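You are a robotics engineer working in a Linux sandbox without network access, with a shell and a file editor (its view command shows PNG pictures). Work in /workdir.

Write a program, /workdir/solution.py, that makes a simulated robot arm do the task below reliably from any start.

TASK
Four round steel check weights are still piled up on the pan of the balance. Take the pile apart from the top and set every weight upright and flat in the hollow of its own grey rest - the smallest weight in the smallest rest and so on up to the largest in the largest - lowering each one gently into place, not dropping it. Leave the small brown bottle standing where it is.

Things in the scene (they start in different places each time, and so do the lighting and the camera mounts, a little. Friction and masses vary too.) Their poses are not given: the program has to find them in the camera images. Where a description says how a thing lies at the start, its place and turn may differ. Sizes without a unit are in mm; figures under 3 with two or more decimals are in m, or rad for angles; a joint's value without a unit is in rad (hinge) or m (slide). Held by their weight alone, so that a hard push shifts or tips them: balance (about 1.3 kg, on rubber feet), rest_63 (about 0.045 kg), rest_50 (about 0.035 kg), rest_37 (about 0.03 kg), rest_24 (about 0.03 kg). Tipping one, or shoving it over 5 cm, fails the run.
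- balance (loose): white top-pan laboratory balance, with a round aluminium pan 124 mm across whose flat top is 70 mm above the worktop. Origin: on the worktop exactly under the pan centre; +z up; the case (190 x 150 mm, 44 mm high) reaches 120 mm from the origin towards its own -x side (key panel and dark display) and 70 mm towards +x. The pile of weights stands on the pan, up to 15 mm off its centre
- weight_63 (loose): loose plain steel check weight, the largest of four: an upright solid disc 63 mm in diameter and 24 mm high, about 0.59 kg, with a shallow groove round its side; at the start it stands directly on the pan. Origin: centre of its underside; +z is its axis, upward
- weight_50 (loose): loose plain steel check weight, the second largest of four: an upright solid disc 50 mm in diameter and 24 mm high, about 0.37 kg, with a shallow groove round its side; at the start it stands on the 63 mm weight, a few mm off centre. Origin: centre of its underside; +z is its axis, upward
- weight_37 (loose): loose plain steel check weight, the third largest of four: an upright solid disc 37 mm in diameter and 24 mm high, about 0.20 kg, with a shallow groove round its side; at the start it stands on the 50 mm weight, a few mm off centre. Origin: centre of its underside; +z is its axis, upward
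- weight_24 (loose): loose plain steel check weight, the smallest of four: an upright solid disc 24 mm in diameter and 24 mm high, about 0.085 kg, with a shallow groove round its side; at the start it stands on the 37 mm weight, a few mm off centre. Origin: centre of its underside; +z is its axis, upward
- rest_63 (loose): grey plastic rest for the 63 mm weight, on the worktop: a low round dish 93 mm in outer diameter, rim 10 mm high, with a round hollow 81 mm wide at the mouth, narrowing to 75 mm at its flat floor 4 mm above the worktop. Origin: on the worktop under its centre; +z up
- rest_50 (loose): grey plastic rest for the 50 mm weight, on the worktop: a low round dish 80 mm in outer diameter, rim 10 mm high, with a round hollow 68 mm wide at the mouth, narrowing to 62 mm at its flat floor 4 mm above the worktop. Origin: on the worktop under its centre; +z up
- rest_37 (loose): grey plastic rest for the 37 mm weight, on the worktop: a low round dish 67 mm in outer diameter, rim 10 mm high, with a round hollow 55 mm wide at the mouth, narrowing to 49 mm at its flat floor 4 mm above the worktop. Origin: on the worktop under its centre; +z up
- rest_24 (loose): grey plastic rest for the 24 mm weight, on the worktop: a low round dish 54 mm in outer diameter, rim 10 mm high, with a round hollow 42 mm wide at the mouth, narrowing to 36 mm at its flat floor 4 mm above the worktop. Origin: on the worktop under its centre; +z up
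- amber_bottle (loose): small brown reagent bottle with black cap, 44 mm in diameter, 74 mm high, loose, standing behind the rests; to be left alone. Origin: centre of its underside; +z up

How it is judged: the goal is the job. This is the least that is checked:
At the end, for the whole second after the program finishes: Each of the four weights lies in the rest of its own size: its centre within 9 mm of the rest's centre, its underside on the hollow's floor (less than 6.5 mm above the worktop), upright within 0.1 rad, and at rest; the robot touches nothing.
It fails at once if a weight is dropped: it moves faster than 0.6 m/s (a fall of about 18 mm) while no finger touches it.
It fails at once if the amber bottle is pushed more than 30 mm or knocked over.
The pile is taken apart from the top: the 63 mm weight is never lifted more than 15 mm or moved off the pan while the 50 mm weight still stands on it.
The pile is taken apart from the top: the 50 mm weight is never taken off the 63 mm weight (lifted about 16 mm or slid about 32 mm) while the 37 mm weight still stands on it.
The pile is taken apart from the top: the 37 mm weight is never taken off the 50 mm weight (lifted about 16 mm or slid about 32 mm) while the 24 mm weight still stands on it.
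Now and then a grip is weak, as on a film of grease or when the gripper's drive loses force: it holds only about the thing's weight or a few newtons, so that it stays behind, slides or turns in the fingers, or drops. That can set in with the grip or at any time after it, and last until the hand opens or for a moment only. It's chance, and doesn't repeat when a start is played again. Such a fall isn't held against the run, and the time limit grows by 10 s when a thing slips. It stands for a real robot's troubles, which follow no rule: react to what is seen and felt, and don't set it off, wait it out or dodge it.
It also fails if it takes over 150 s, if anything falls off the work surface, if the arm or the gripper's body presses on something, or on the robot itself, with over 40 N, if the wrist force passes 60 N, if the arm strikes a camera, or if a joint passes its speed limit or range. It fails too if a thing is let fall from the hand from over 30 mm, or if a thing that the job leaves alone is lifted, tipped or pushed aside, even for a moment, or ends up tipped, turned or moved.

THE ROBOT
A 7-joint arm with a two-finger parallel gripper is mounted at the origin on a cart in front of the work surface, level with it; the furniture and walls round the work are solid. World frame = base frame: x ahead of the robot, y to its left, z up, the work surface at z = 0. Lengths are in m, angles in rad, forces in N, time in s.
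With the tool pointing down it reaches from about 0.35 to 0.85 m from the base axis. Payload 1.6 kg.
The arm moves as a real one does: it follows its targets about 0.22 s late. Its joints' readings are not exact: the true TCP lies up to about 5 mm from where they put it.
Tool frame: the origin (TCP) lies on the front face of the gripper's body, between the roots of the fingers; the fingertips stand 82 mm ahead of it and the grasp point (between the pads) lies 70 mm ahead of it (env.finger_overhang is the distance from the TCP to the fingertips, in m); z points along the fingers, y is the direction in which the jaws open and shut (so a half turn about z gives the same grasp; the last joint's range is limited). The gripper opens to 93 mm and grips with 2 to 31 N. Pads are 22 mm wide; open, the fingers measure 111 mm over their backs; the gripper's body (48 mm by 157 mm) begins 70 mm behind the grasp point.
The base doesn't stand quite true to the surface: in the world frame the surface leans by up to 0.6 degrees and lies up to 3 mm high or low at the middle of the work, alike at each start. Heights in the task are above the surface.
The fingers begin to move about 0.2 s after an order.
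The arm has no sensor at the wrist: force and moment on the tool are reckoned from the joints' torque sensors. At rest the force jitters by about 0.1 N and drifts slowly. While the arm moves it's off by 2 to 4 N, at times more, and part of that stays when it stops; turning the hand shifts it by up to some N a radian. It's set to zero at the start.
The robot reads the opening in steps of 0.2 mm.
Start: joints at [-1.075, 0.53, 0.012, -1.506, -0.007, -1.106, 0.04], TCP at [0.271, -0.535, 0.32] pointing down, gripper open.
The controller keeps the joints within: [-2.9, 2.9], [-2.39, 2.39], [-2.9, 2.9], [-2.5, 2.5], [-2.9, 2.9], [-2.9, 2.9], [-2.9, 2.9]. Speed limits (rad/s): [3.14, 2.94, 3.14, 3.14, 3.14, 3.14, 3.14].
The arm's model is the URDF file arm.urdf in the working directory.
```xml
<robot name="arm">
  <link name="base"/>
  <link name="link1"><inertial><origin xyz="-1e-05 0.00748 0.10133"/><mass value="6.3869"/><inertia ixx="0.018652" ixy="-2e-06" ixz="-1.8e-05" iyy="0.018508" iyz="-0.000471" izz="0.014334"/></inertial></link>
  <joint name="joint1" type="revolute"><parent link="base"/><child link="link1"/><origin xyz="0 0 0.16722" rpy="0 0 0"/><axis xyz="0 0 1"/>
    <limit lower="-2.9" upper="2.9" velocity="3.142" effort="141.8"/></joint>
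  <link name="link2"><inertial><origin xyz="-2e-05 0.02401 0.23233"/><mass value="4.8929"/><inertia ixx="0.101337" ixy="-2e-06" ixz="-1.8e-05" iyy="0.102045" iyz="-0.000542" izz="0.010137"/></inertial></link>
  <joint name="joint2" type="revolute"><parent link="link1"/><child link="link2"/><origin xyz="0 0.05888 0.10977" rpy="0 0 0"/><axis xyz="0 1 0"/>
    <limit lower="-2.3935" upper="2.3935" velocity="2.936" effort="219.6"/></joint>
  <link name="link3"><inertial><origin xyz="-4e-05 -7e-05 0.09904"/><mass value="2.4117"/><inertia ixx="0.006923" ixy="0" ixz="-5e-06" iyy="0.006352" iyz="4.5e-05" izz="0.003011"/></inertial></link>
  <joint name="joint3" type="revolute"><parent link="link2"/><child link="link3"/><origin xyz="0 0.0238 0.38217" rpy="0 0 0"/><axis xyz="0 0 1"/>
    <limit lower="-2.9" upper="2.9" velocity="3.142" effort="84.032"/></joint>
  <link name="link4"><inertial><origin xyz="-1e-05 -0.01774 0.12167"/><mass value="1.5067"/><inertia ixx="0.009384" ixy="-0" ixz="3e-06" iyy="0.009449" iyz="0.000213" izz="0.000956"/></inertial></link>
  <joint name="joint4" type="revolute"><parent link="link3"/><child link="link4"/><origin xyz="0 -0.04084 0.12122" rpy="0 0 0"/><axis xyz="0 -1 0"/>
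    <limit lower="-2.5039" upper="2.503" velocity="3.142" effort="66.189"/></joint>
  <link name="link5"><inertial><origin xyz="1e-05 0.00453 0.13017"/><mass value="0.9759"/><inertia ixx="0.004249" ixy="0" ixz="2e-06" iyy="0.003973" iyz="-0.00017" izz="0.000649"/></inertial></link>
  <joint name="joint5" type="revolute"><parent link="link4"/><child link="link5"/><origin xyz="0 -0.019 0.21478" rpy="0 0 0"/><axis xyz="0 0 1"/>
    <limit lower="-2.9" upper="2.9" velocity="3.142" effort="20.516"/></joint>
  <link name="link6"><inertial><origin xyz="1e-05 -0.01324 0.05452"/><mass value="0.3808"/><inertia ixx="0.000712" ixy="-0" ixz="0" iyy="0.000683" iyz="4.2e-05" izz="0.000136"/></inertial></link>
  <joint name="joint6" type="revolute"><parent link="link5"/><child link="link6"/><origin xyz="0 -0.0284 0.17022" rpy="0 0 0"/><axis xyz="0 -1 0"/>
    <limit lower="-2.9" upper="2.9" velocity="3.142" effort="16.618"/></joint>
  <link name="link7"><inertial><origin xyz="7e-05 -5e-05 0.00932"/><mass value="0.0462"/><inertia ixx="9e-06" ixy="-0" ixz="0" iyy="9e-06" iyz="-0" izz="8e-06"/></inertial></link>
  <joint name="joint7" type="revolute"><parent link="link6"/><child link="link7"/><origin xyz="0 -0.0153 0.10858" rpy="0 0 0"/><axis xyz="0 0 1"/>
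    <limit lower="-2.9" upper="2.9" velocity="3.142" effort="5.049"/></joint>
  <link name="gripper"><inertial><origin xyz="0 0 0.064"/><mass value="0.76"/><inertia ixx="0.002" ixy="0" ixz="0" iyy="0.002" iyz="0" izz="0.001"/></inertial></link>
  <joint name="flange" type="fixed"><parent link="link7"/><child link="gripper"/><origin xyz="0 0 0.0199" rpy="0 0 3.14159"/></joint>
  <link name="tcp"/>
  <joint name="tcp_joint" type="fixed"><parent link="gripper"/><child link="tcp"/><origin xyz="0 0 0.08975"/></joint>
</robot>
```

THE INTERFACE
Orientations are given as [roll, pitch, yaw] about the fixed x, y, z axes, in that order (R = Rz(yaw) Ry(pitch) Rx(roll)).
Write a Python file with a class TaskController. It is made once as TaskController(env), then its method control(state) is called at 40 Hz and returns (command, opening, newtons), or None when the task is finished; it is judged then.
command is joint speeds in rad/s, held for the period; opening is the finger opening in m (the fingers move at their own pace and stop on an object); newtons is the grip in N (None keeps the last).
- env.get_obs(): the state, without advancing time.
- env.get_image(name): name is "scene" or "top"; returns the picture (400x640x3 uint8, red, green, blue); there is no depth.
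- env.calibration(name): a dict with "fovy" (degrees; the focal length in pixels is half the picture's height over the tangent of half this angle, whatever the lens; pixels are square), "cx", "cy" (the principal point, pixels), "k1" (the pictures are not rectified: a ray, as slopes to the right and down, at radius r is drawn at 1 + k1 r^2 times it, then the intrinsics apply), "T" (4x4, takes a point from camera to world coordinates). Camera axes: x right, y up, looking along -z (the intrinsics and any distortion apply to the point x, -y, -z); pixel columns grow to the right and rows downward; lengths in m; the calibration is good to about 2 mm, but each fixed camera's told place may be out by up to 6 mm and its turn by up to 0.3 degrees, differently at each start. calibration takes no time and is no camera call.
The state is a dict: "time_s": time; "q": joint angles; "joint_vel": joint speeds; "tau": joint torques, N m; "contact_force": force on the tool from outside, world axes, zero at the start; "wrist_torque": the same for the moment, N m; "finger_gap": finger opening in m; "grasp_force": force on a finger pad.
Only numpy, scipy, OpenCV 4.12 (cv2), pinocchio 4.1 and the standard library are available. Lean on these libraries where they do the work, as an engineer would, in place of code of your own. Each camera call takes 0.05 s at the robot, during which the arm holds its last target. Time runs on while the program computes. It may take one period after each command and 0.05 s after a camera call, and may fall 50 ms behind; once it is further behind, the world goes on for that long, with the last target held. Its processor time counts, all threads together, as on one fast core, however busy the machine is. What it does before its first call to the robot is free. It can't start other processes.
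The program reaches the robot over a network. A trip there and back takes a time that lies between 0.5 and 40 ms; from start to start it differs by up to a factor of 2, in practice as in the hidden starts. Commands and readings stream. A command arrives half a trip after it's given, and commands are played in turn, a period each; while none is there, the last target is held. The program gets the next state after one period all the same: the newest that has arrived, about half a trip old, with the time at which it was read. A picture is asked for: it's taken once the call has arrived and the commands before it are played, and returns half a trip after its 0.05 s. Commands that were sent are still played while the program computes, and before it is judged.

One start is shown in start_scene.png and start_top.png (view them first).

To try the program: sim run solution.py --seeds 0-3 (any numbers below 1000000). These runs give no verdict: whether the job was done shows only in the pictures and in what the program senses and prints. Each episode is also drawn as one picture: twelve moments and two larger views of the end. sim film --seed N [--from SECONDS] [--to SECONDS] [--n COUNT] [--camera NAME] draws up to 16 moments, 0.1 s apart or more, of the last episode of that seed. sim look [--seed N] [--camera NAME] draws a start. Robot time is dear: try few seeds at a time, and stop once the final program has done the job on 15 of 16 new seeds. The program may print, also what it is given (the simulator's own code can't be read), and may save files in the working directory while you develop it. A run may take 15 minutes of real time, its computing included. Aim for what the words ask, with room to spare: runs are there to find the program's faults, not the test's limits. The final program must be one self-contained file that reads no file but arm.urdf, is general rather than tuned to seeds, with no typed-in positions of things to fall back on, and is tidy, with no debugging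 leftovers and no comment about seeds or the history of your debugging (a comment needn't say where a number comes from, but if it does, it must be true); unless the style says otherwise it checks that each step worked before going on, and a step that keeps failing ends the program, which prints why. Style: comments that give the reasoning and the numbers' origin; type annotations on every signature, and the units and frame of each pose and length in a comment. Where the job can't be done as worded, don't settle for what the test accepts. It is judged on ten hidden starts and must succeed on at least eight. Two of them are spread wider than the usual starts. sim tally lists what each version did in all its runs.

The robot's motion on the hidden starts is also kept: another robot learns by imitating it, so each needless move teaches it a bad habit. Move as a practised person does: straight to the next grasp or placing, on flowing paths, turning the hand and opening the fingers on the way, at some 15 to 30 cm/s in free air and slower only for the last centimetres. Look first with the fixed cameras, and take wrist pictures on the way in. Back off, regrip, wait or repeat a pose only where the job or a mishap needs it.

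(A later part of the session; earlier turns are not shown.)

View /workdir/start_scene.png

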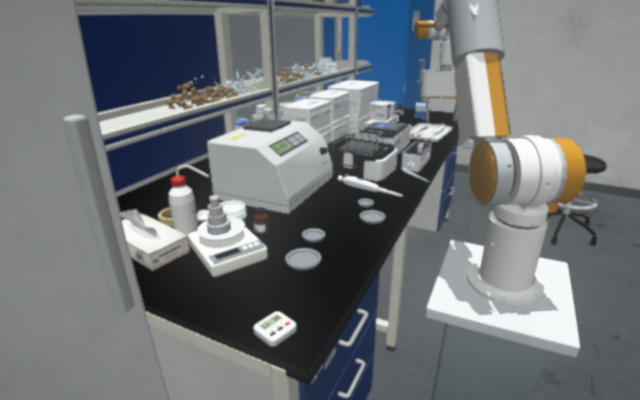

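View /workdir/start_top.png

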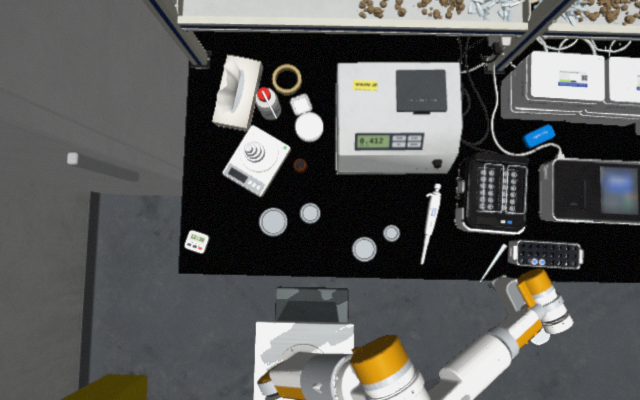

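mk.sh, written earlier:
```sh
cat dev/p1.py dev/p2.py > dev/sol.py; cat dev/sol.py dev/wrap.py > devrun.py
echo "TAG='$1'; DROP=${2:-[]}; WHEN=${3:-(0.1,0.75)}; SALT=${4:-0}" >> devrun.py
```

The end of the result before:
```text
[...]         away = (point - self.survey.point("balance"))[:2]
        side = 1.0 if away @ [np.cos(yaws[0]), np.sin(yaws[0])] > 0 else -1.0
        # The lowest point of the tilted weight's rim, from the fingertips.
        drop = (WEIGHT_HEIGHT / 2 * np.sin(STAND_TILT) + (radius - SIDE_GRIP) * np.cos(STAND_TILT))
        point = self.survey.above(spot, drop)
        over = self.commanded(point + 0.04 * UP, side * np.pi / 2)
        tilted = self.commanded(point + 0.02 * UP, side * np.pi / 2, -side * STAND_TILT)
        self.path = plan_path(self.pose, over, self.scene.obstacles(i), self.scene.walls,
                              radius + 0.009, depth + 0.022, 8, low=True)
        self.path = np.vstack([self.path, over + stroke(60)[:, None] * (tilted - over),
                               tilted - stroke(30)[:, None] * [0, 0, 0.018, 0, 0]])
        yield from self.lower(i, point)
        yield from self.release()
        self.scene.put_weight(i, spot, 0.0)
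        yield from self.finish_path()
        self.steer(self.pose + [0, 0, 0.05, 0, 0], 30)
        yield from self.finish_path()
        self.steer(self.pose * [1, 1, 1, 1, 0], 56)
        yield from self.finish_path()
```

```bash
cd /workdir; wc -l solution.py dev/p1.py dev/p2.py; cat mk.sh dev/final.py; sed -n 1,420p dev/p1.py
```

```bash
cd /workdir; sed -n 421,900p dev/p1.py
```

```bash
cd /workdir; cat dev/p2.py | head -330
```

```bash
cd /workdir; tail -n +331 dev/p2.py; cat dev/wrap.py
```

```text
  1280 solution.py
   778 dev/p1.py
   508 dev/p2.py
  2566 total
cat dev/p1.py dev/p2.py > dev/sol.py; cat dev/sol.py dev/wrap.py > devrun.py
echo "TAG='$1'; DROP=${2:-[]}; WHEN=${3:-(0.1,0.75)}; SALT=${4:-0}" >> devrun.py
import re
s=open('dev/sol.py').read()
s=re.sub(r"\n +self\.dbg[^\n]*","",s)
open('solution.py','w').write(s)
"""Take a pile of four check weights off a balance and set each one in its own rest.

The cameras and the arm disagree by up to 15 mm, and a weight has 6 mm of play in its rest.
So the outlines of the rests, the balance, the weights and the robot's own hand are matched in
both pictures, and one Kalman filter estimates their places together with the errors of the
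cameras and of the joint readings. The last millimetres of each placing are done by touch.

Lengths are in m, angles in rad, forces in N and times in s. Places are in the world frame
unless a comment says otherwise; a "height" is measured from the worktop.
"""
from __future__ import annotations

from collections import deque
from dataclasses import dataclass
from typing import Any, Generator, Iterable, Sequence

import cv2
import numpy as np
import pinocchio as pin
from scipy.ndimage import convolve1d, maximum_filter
from scipy.spatial import ConvexHull

cv2.setNumThreads(1)  # processor time is charged for all threads together

Array = np.ndarray

# --- Sizes from the task description (m). Weights and rests are indexed smallest first. ---
WEIGHT_RADIUS = (0.012, 0.0185, 0.025, 0.0315)
WEIGHT_HEIGHT = 0.024
REST_RADIUS = (0.027, 0.0335, 0.040, 0.0465)
REST_RIM, REST_FLOOR = 0.010, 0.004
PAN_RADIUS, PAN_HEIGHT = 0.062, 0.070
CASE_HALF = (0.095, 0.075)  # half sizes along the balance's own x and y
CASE_SHIFT = -0.025  # the case's middle along the balance's own x
CASE_HEIGHT = 0.044
BOTTLE_RADIUS, BOTTLE_HEIGHT = 0.022, 0.074
FINGER_LENGTH = 0.0817  # TCP to fingertips
FINGER_HALF = (0.011, 0.0045)  # half sizes along the tool's x and y
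MAX_OPENING = 0.093
# Measured in pictures (m).
CASE_FOOT = 0.009  # height at which the case's side ends to the eye
BODY_HALF = (0.025, 0.079)  # the gripper's body: half sizes along the tool's x and y
BODY_CORNER = 0.022
BODY_BACK, BODY_FRONT = 0.089, 0.009  # how far behind the TCP its shell begins and ends

# The part of the worktop that is searched (world x, y in m): the arm's reach in front of it.
SEARCH_LOW, SEARCH_HIGH = np.array([0.28, -0.48]), np.array([0.84, 0.52])
UP = np.array([0.0, 0.0, 1.0])


class TaskError(Exception):
    """A step failed for good; the message says why."""


# ------------------------------------------------------------------ cameras and outlines
class Camera:
    """Pinhole camera with one radial distortion term."""

    def __init__(self, calibration: dict[str, Any]) -> None:
        focal = 200.0 / np.tan(np.radians(calibration["fovy"]) / 2)  # pixels; 400 rows
        self.focal, self.k1 = focal, calibration["k1"]
        self.centre = np.array([calibration["cx"], calibration["cy"]])  # pixels
        pose = np.asarray(calibration["T"], float)
        self.origin = pose[:3, 3].copy()  # m, world
        self.axes = pose[:3, :3] * [1, -1, -1]  # columns: right, down, ahead, in the world

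    def project(self, points: Array) -> Array:
        """Pixels (column, row) of world points (m)."""
        local = (points - self.origin) @ self.axes
        slope = local[..., :2] / local[..., 2:]
        return self.centre + self.focal * slope * (1 + self.k1 * (slope**2).sum(-1, keepdims=True))

    def jacobian(self, point: Array) -> Array:
        """Pixels per m of world motion of a point (2 x 3)."""
        return (self.project(point + 1e-4 * np.eye(3)) - self.project(point)).T / 1e-4

    def plan_view(self, grey: Array, z: float, cell: float) -> Array:
        """The searched area resampled on the plane z (m); rows run along x, columns along y."""
        x, y = np.meshgrid(*map(np.arange, SEARCH_LOW, SEARCH_HIGH, (cell, cell)), indexing="ij")
        pixels = self.project(np.stack([x, y, np.full_like(x, z)], -1)).astype(np.float32)
        return cv2.remap(grey, pixels, None, cv2.INTER_LINEAR, borderMode=cv2.BORDER_REPLICATE)


class Picture:
    """A camera picture with its brightness gradient."""

    def __init__(self, rgb: Array) -> None:
        self.rgb = rgb
        self.grey = cv2.cvtColor(rgb, cv2.COLOR_RGB2GRAY).astype(np.float32)
        # Grey levels per pixel, to the right and down.
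        self.gradient = cv2.merge([cv2.Scharr(self.grey, -1, 1, 0, scale=1 / 32),
                                   cv2.Scharr(self.grey, -1, 0, 1, scale=1 / 32)])


def rounded_box(half: Sequence[float], corner: float, spacing: float = 0.004) -> Array:
    """Anticlockwise points (m) about `spacing` apart round a rectangle with round corners."""
    angle = np.linspace(0, 2 * np.pi, 64, endpoint=False) + np.pi / 64
    ray = np.stack([np.cos(angle), np.sin(angle)], -1)
    ring = corner * ray + np.sign(ray) * (np.asarray(half) - corner)
    ring = np.vstack([ring, ring[:1]])
    arc = np.r_[0, np.cumsum(np.linalg.norm(np.diff(ring, axis=0), axis=1))]
    at = np.linspace(0, arc[-1], max(24, int(arc[-1] / spacing)), endpoint=False)
    return np.stack([np.interp(at, arc, ring[:, 0]), np.interp(at, arc, ring[:, 1])], -1)


def disc(radius: float) -> Array:
    """Anticlockwise points (m) round a circle."""
    return rounded_box((radius, radius), radius)


@dataclass
class Outline:
    """Edge samples in a picture."""

    pixels: Array  # (n, 2)
    normals: Array  # (n, 2) outward; the length is the length of edge (pixels) of the sample
    polarity: Array  # (n,) +1: brighter inside, -1: brighter outside, 0: either

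    def length(self) -> float:
        """In pixels."""
        return float(np.linalg.norm(self.normals, axis=1).sum())

    def select(self, keep: Array) -> Outline:
        return Outline(self.pixels[keep], self.normals[keep], self.polarity[keep])

    def behind(self, others: Iterable[Outline], margin: float = 0.7) -> Outline:
        """What is left when nearer convex things, grown by `margin` pixels, hide their part."""
        keep = np.ones(len(self.pixels), bool)
        for other in others:
            hull = cv2.convexHull(other.pixels.astype(np.float32))
            keep &= [cv2.pointPolygonTest(hull, tuple(p), True) < -margin for p in self.pixels]
        return self.select(keep)

    @staticmethod
    def join(parts: Sequence[Outline]) -> Outline:
        return Outline(np.vstack([p.pixels for p in parts]), np.vstack([p.normals for p in parts]),
                       np.concatenate([p.polarity for p in parts]))


def prism_outline(camera: Camera, section: Array, pose: pin.SE3, length: float,
                  crease: int | None = 1, foot: int | None = 0, rest: int = 0) -> Outline:
    """Visible edges of a convex `section` (m) drawn out by `length` (m) along the z of `pose`.

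    `pose` is in the world frame. The last arguments are polarities (None leaves the edge out):
    of the crease between the visible end and the side, of the side's far rim, and of the rest.
    """
    eye = pose.actInv(camera.origin)
    step = (np.roll(section, -1, 0) - np.roll(section, 1, 0)) / 2
    facing = ((eye[:2] - section) * step[:, ::-1] * [1, -1]).sum(1) > 0
    near, far = (length, 0.0) if eye[2] > length / 2 else (0.0, length)

    def edge(local: Array, along: Array, inside: Array, polarity: int) -> Outline:
        """Samples `local` with tangents `along` and a point `inside` (m, prism's frame)."""
        start, end, inner = (camera.project(p @ pose.rotation.T + pose.translation)
                             for p in (local - along / 2, local + along / 2, inside))
        pixels, normals = (start + end) / 2, (end - start)[:, ::-1] * [1, -1]
        normals *= np.sign(((pixels - inner) * normals).sum(1, keepdims=True))
        return Outline(pixels, normals, np.full(len(pixels), polarity))

    parts = []
    for z, keep, polarity in ((near, ~facing, rest), (near, facing, crease), (far, facing, foot)):
        if polarity is not None:
            parts.append(edge(np.insert(section[keep], 2, z, 1), np.insert(step[keep], 2, 0, 1),
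                              z * UP, polarity))
    count = max(2, round(length / 0.004))
    levels = (np.arange(count)[:, None] + 0.5) * length / count * UP
    for i in np.flatnonzero(facing != np.roll(facing, 1)):
        rim = np.append((section[i] + section[i - 1]) / 2, 0)
        parts.append(edge(levels + rim, length / count * UP, levels, rest))
    return Outline.join(parts)


def upright(point: Array, yaw: float = 0.0) -> pin.SE3:
    """World pose at `point` (m), turned by `yaw` (rad) about the vertical."""
    return pin.SE3(pin.rpy.rpyToMatrix(0.0, 0.0, yaw), np.asarray(point, float))


def edge_scores(picture: Picture, outline: Outline, shifts: Array) -> Array:
    """For each shift (pixels) of the outline: how much of its length (pixels) lies on edges.

    The gradient is compressed so that a few strong edges of the background do not outvote
    the many faint ones of the thing itself; 4 levels per pixel is about twice the noise.
    """
    at = (shifts.reshape(-1, 1, 2) + outline.pixels).astype(np.float32)
    gradient = cv2.remap(picture.gradient, at, None, cv2.INTER_CUBIC)
    length = np.linalg.norm(outline.normals, axis=1).astype(np.float32) + 1e-6
    nx, ny = (outline.normals.T / length).astype(np.float32)
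    across = -(gradient[..., 0] * nx + gradient[..., 1] * ny)
    along = gradient[..., 0] * ny - gradient[..., 1] * nx
    across = np.where(outline.polarity == 0, np.abs(across), across * outline.polarity.astype(np.float32))
    size = across**2 + along**2 + 16
    return ((across * np.abs(across) / size**0.75) @ length).reshape(shifts.shape[:-1])


def grid(reach: float, step: float) -> Array:
    """Square grid of offsets (n, n, 2) about zero."""
    ticks = step * np.arange(-np.ceil(reach / step), np.ceil(reach / step) + 1)
    return np.stack(np.meshgrid(ticks, ticks, indexing="ij"), -1)


def match(picture: Picture, outline: Outline, reach: float) -> tuple[Array, float]:
    """The outline's best shift within `reach` (pixels), and its score per pixel of length."""
    best, score = np.zeros(2), 0.0
    for shifts in (grid(reach, 0.7), grid(0.6, 0.2), grid(0.1, 0.05)):
        scores = edge_scores(picture, outline, best + shifts)
        best, score = best + shifts.reshape(-1, 2)[scores.argmax()], scores.max()
    return best, float(score / outline.length())


# ------------------------------------------------------------------ arm model
class Arm:
    """Kinematics of the point midway between the fingertips, in the tool's orientation."""

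    def __init__(self) -> None:
        self.model = pin.buildModelFromUrdf("arm.urdf")
        tcp = self.model.frames[self.model.getFrameId("tcp")]
        self.frame = self.model.addFrame(pin.Frame(
            "tips", tcp.parentJoint, tcp.placement * upright(FINGER_LENGTH * UP),
            pin.FrameType.OP_FRAME))
        self.data = self.model.createData()

    def pose(self, q: Array) -> pin.SE3:
        """World pose (m) of the fingertips for joint angles q (rad)."""
        pin.framesForwardKinematics(self.model, self.data, q)
        return self.data.oMf[self.frame].copy()

    def jacobian(self, q: Array) -> Array:
        """World twist of the fingertips (m, rad) per rad of each joint."""
        return pin.computeFrameJacobian(self.model, self.data, q, self.frame,
                                        pin.LOCAL_WORLD_ALIGNED)

    def solve(self, goal: pin.SE3, q: Array, rounds: int = 2) -> Array:
        """Joint angles near q (rad) for a world pose; the spare freedom keeps the elbow up."""
        for _ in range(rounds):
            now, jacobian = self.pose(q), self.jacobian(q)
            error = np.r_[goal.translation - now.translation,
                          pin.log3(goal.rotation @ now.rotation.T)]
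            drift = np.zeros(7)
            drift[2] = -0.03 * q[2]
            step = drift + np.linalg.lstsq(jacobian, error - jacobian @ drift, rcond=1e-3)[0]
            q = q + step / max(1.0, np.abs(step).max() / 0.4)
        return q


# ------------------------------------------------------------------ the estimate
class Survey:
    """Kalman filter over the errors of the cameras and the arm and the places of the things.

    State: each camera's shift (m) and turn (rad) in the world frame, the joint reading errors
    (rad), the worktop's z at MIDDLE (m) and its two slopes, then world x, y (m) of each thing.
    """

    CAMERA = {"top": slice(0, 6), "scene": slice(6, 12)}
    JOINTS, WORKTOP = slice(12, 19), slice(19, 22)
    MIDDLE = np.array([0.55, 0.0])

    def __init__(self, arm: Arm, calibrations: dict[str, dict[str, Any]]) -> None:
        self.arm, self.calibrations = arm, calibrations
        self.cameras = {name: Camera(c) for name, c in calibrations.items()}
        # Standard deviations: a little over half the bounds in the task description.
        # 2.5 mrad at each joint moves the fingertips by about 3 mm in all.
        camera = [0.004] * 3 + [0.003] * 3
        self.cov = np.diag(np.r_[camera, camera, [0.0025] * 7, 0.002, 0.006, 0.006] ** 2)
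        self.state = np.zeros(len(self.cov))
        self.slots: dict[str, slice] = {}

    def put(self, name: str, xy: Array) -> None:
        """Start a thing afresh near world xy (m), leaving its exact place to the pictures."""
        if name not in self.slots:
            self.slots[name] = slice(len(self.state), len(self.state) + 2)
            self.state, self.cov = np.pad(self.state, (0, 2)), np.pad(self.cov, (0, 2))
        slot = self.slots[name]
        self.state[slot] = xy
        self.cov[slot], self.cov[:, slot] = 0, 0
        self.cov[slot, slot] = 0.03**2 * np.eye(2)

    def above(self, xy: Array, height: float) -> Array:
        """World point (m) at a height over the worktop at world xy."""
        return np.append(xy, height + self.state[self.WORKTOP] @ np.r_[1, xy - self.MIDDLE])

    def point(self, name: str, height: float = 0.0) -> Array:
        """World point (m) on a thing's axis at a height over the worktop."""
        return self.above(self.state[self.slots[name]], height)

    def hand(self, q: Array) -> pin.SE3:
        """True world pose (m) of the fingertips for joint readings q (rad)."""
        return self.arm.pose(q + self.state[self.JOINTS])

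    def see_thing(self, view: str, name: str, height: float, shift: Array, noise: Array) -> bool:
        """Take in that a thing's point at `height` (m) is seen `shift` pixels from expected."""
        point = self.point(name, height)
        motion = np.zeros((3, len(self.state)))
        motion[:2, self.slots[name]] = np.eye(2)
        motion[2, self.WORKTOP] = np.r_[1, point[:2] - self.MIDDLE]
        return self._update(self._model(view, point, motion), shift, noise)

    def see_hand(self, view: str, q: Array, point: Array, shift: Array, noise: Array) -> bool:
        """The same for a world point (m) fixed to the hand, at joint readings q (rad)."""
        return self._update(self._model(view, point, self._hand_motion(q, point)), shift, noise)

    def hand_doubt(self, view: str, q: Array, point: Array) -> float:
        """How far (pixels) from the expected place that point of the hand may be seen."""
        model = self._model(view, point, self._hand_motion(q, point))
        return 1.0 + 3 * float(np.sqrt(np.linalg.eigvalsh(model @ self.cov @ model.T)[-1]))

    def _hand_motion(self, q: Array, point: Array) -> Array:
        twist = self.arm.jacobian(q)
        motion = np.zeros((3, len(self.state)))
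        motion[:, self.JOINTS] = twist[:3] - pin.skew(point - self.hand(q).translation) @ twist[3:]
        return motion

    def _model(self, view: str, point: Array, motion: Array) -> Array:
        """d(pixel)/d(state) of a world point (m), given d(point)/d(state)."""
        camera = self.cameras[view]
        motion[:, self.CAMERA[view]] = np.hstack([-np.eye(3), pin.skew(point - camera.origin)])
        return camera.jacobian(point) @ motion

    def _update(self, model: Array, shift: Array, noise: Array) -> bool:
        """Kalman step; `noise` is a covariance in pixels squared."""
        inverse = np.linalg.inv(model @ self.cov @ model.T + noise)
        if shift @ inverse @ shift > 14.0:  # chi-square, 2 degrees, 1 in 1000: a false match
            return False
        gain = self.cov @ model.T @ inverse
        self.state = self.state + gain @ shift
        self.cov = self.cov - gain @ model @ self.cov
        self.cov = (self.cov + self.cov.T) / 2
        for name, slot in self.CAMERA.items():
            self.cameras[name] = camera = Camera(self.calibrations[name])
            camera.origin += self.state[slot][:3]
            camera.axes = pin.exp3(self.state[slot][3:]) @ camera.axes
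        return True


def pixel_noise(sigma: float) -> Array:
    """Covariance (pixels squared) of a match that is good to `sigma` pixels."""
    return sigma**2 * np.eye(2)


# ------------------------------------------------------------------ finding things
REST_NAMES = tuple(f"rest_{round(2000 * r)}" for r in WEIGHT_RADIUS)
WEIGHT_NAMES = tuple(f"weight_{round(2000 * r)}" for r in WEIGHT_RADIUS)
WEIGHT_SECTIONS = tuple(disc(r) for r in WEIGHT_RADIUS)
REST_SECTIONS = tuple(disc(r) for r in REST_RADIUS)
PAN_SECTION = disc(PAN_RADIUS)
CASE_SECTION = rounded_box(CASE_HALF, 0.010, 0.008) + [CASE_SHIFT, 0]
BODY_SECTION = rounded_box(BODY_HALF, BODY_CORNER)
FINGER_SECTION = rounded_box(FINGER_HALF, 0.001)
PILE_LEVEL = tuple(PAN_HEIGHT + (3 - i) * WEIGHT_HEIGHT for i in range(4))  # undersides' heights


@dataclass
class Obstacle:
    """An upright box with round corners (a cylinder if `half` is zero)."""

    top: Array  # middle of its top (m, world)
    radius: float  # of the corners (m)
    half: Sequence[float] = (0.0, 0.0)  # half sizes without the corners (m)
    yaw: float = 0.0  # rad, world

    def distance(self, xy: Array) -> Array:
        """Level distance (m) from world x, y to its side; negative inside."""
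        beyond = abs((xy - self.top[:2]) @ upright(UP, self.yaw).rotation[:2, :2]) - self.half
        return (np.linalg.norm(np.maximum(beyond, 0), axis=-1) + np.minimum(beyond.max(-1), 0)
                - self.radius)


class Scene:
    """Finds the things and the hand in pictures and feeds the matches to the survey."""

    def __init__(self, survey: Survey) -> None:
        self.survey = survey
        self.dbg = []
        self.balance_yaw = 0.0  # rad, world
        self.level = list(PILE_LEVEL)  # height of what each weight stands on (m)
        self.axis: list[float | None] = [None] * 4  # world yaw (rad) of a weight on its side
        self.bottle: Array | None = None  # world x, y (m)
        self.walls: list[Obstacle] = []  # bulky clutter of unknown height
        self.first: dict[str, Picture] = {}  # the first look
        self.rims: list[Array] = []  # the rests' grey levels in it

    def first_look(self, pictures: dict[str, Picture]) -> None:
        """Find everything, with the arm still out of the way."""
        self.find_balance(pictures["top"])
        self.find_rests(pictures["top"])
        self.find_bottle(pictures["top"])
        self.tie_cameras(pictures["scene"])
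        self.find_pile(pictures)
        self.find_walls(pictures["top"])
        self.first = pictures
        self.rims = [self.rim_shades(pictures["top"], i, np.zeros((1, 2))) for i in range(4)]

    def balance_parts(self) -> list[Obstacle]:
        """The case and the pan."""
        case = upright(self.survey.point("balance", CASE_HEIGHT), self.balance_yaw)
        return [Obstacle(case.act(np.array([CASE_SHIFT, 0, 0])), 0.0, CASE_HALF, self.balance_yaw),
                Obstacle(self.survey.point("balance", PAN_HEIGHT), PAN_RADIUS)]

    def weights(self, without: int | None = None) -> list[Obstacle]:
        """The weights, but for one."""
        heights = [WEIGHT_HEIGHT if axis is None else 2 * r for axis, r in zip(self.axis, WEIGHT_RADIUS)]
        return [Obstacle(self.survey.point(WEIGHT_NAMES[i], self.level[i] + heights[i]), WEIGHT_RADIUS[i])
                for i in range(4) if i != without]

    def rests(self) -> list[Obstacle]:
        return [Obstacle(self.survey.point(name, REST_RIM), radius)
                for name, radius in zip(REST_NAMES, REST_RADIUS)]

    def things(self, without: int | None = None) -> list[Obstacle]:
        """The balance, the bottle and the weights, but for one weight."""
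        things = self.balance_parts() + self.weights(without)
        if self.bottle is not None:  # found to within some 8 mm
            things.append(Obstacle(self.survey.above(self.bottle, BOTTLE_HEIGHT), BOTTLE_RADIUS + 0.008))
        return things

    def obstacles(self, without: int | None = None) -> list[Obstacle]:
        """All that the hand passes over: the rests, or an unseen bottle, count as everywhere."""
        height = BOTTLE_HEIGHT if self.bottle is None else REST_RIM
        return [Obstacle(self.survey.above(Survey.MIDDLE, height), 2.0), *self.things(without)]

    def case_outline(self, view: str) -> Outline:
```

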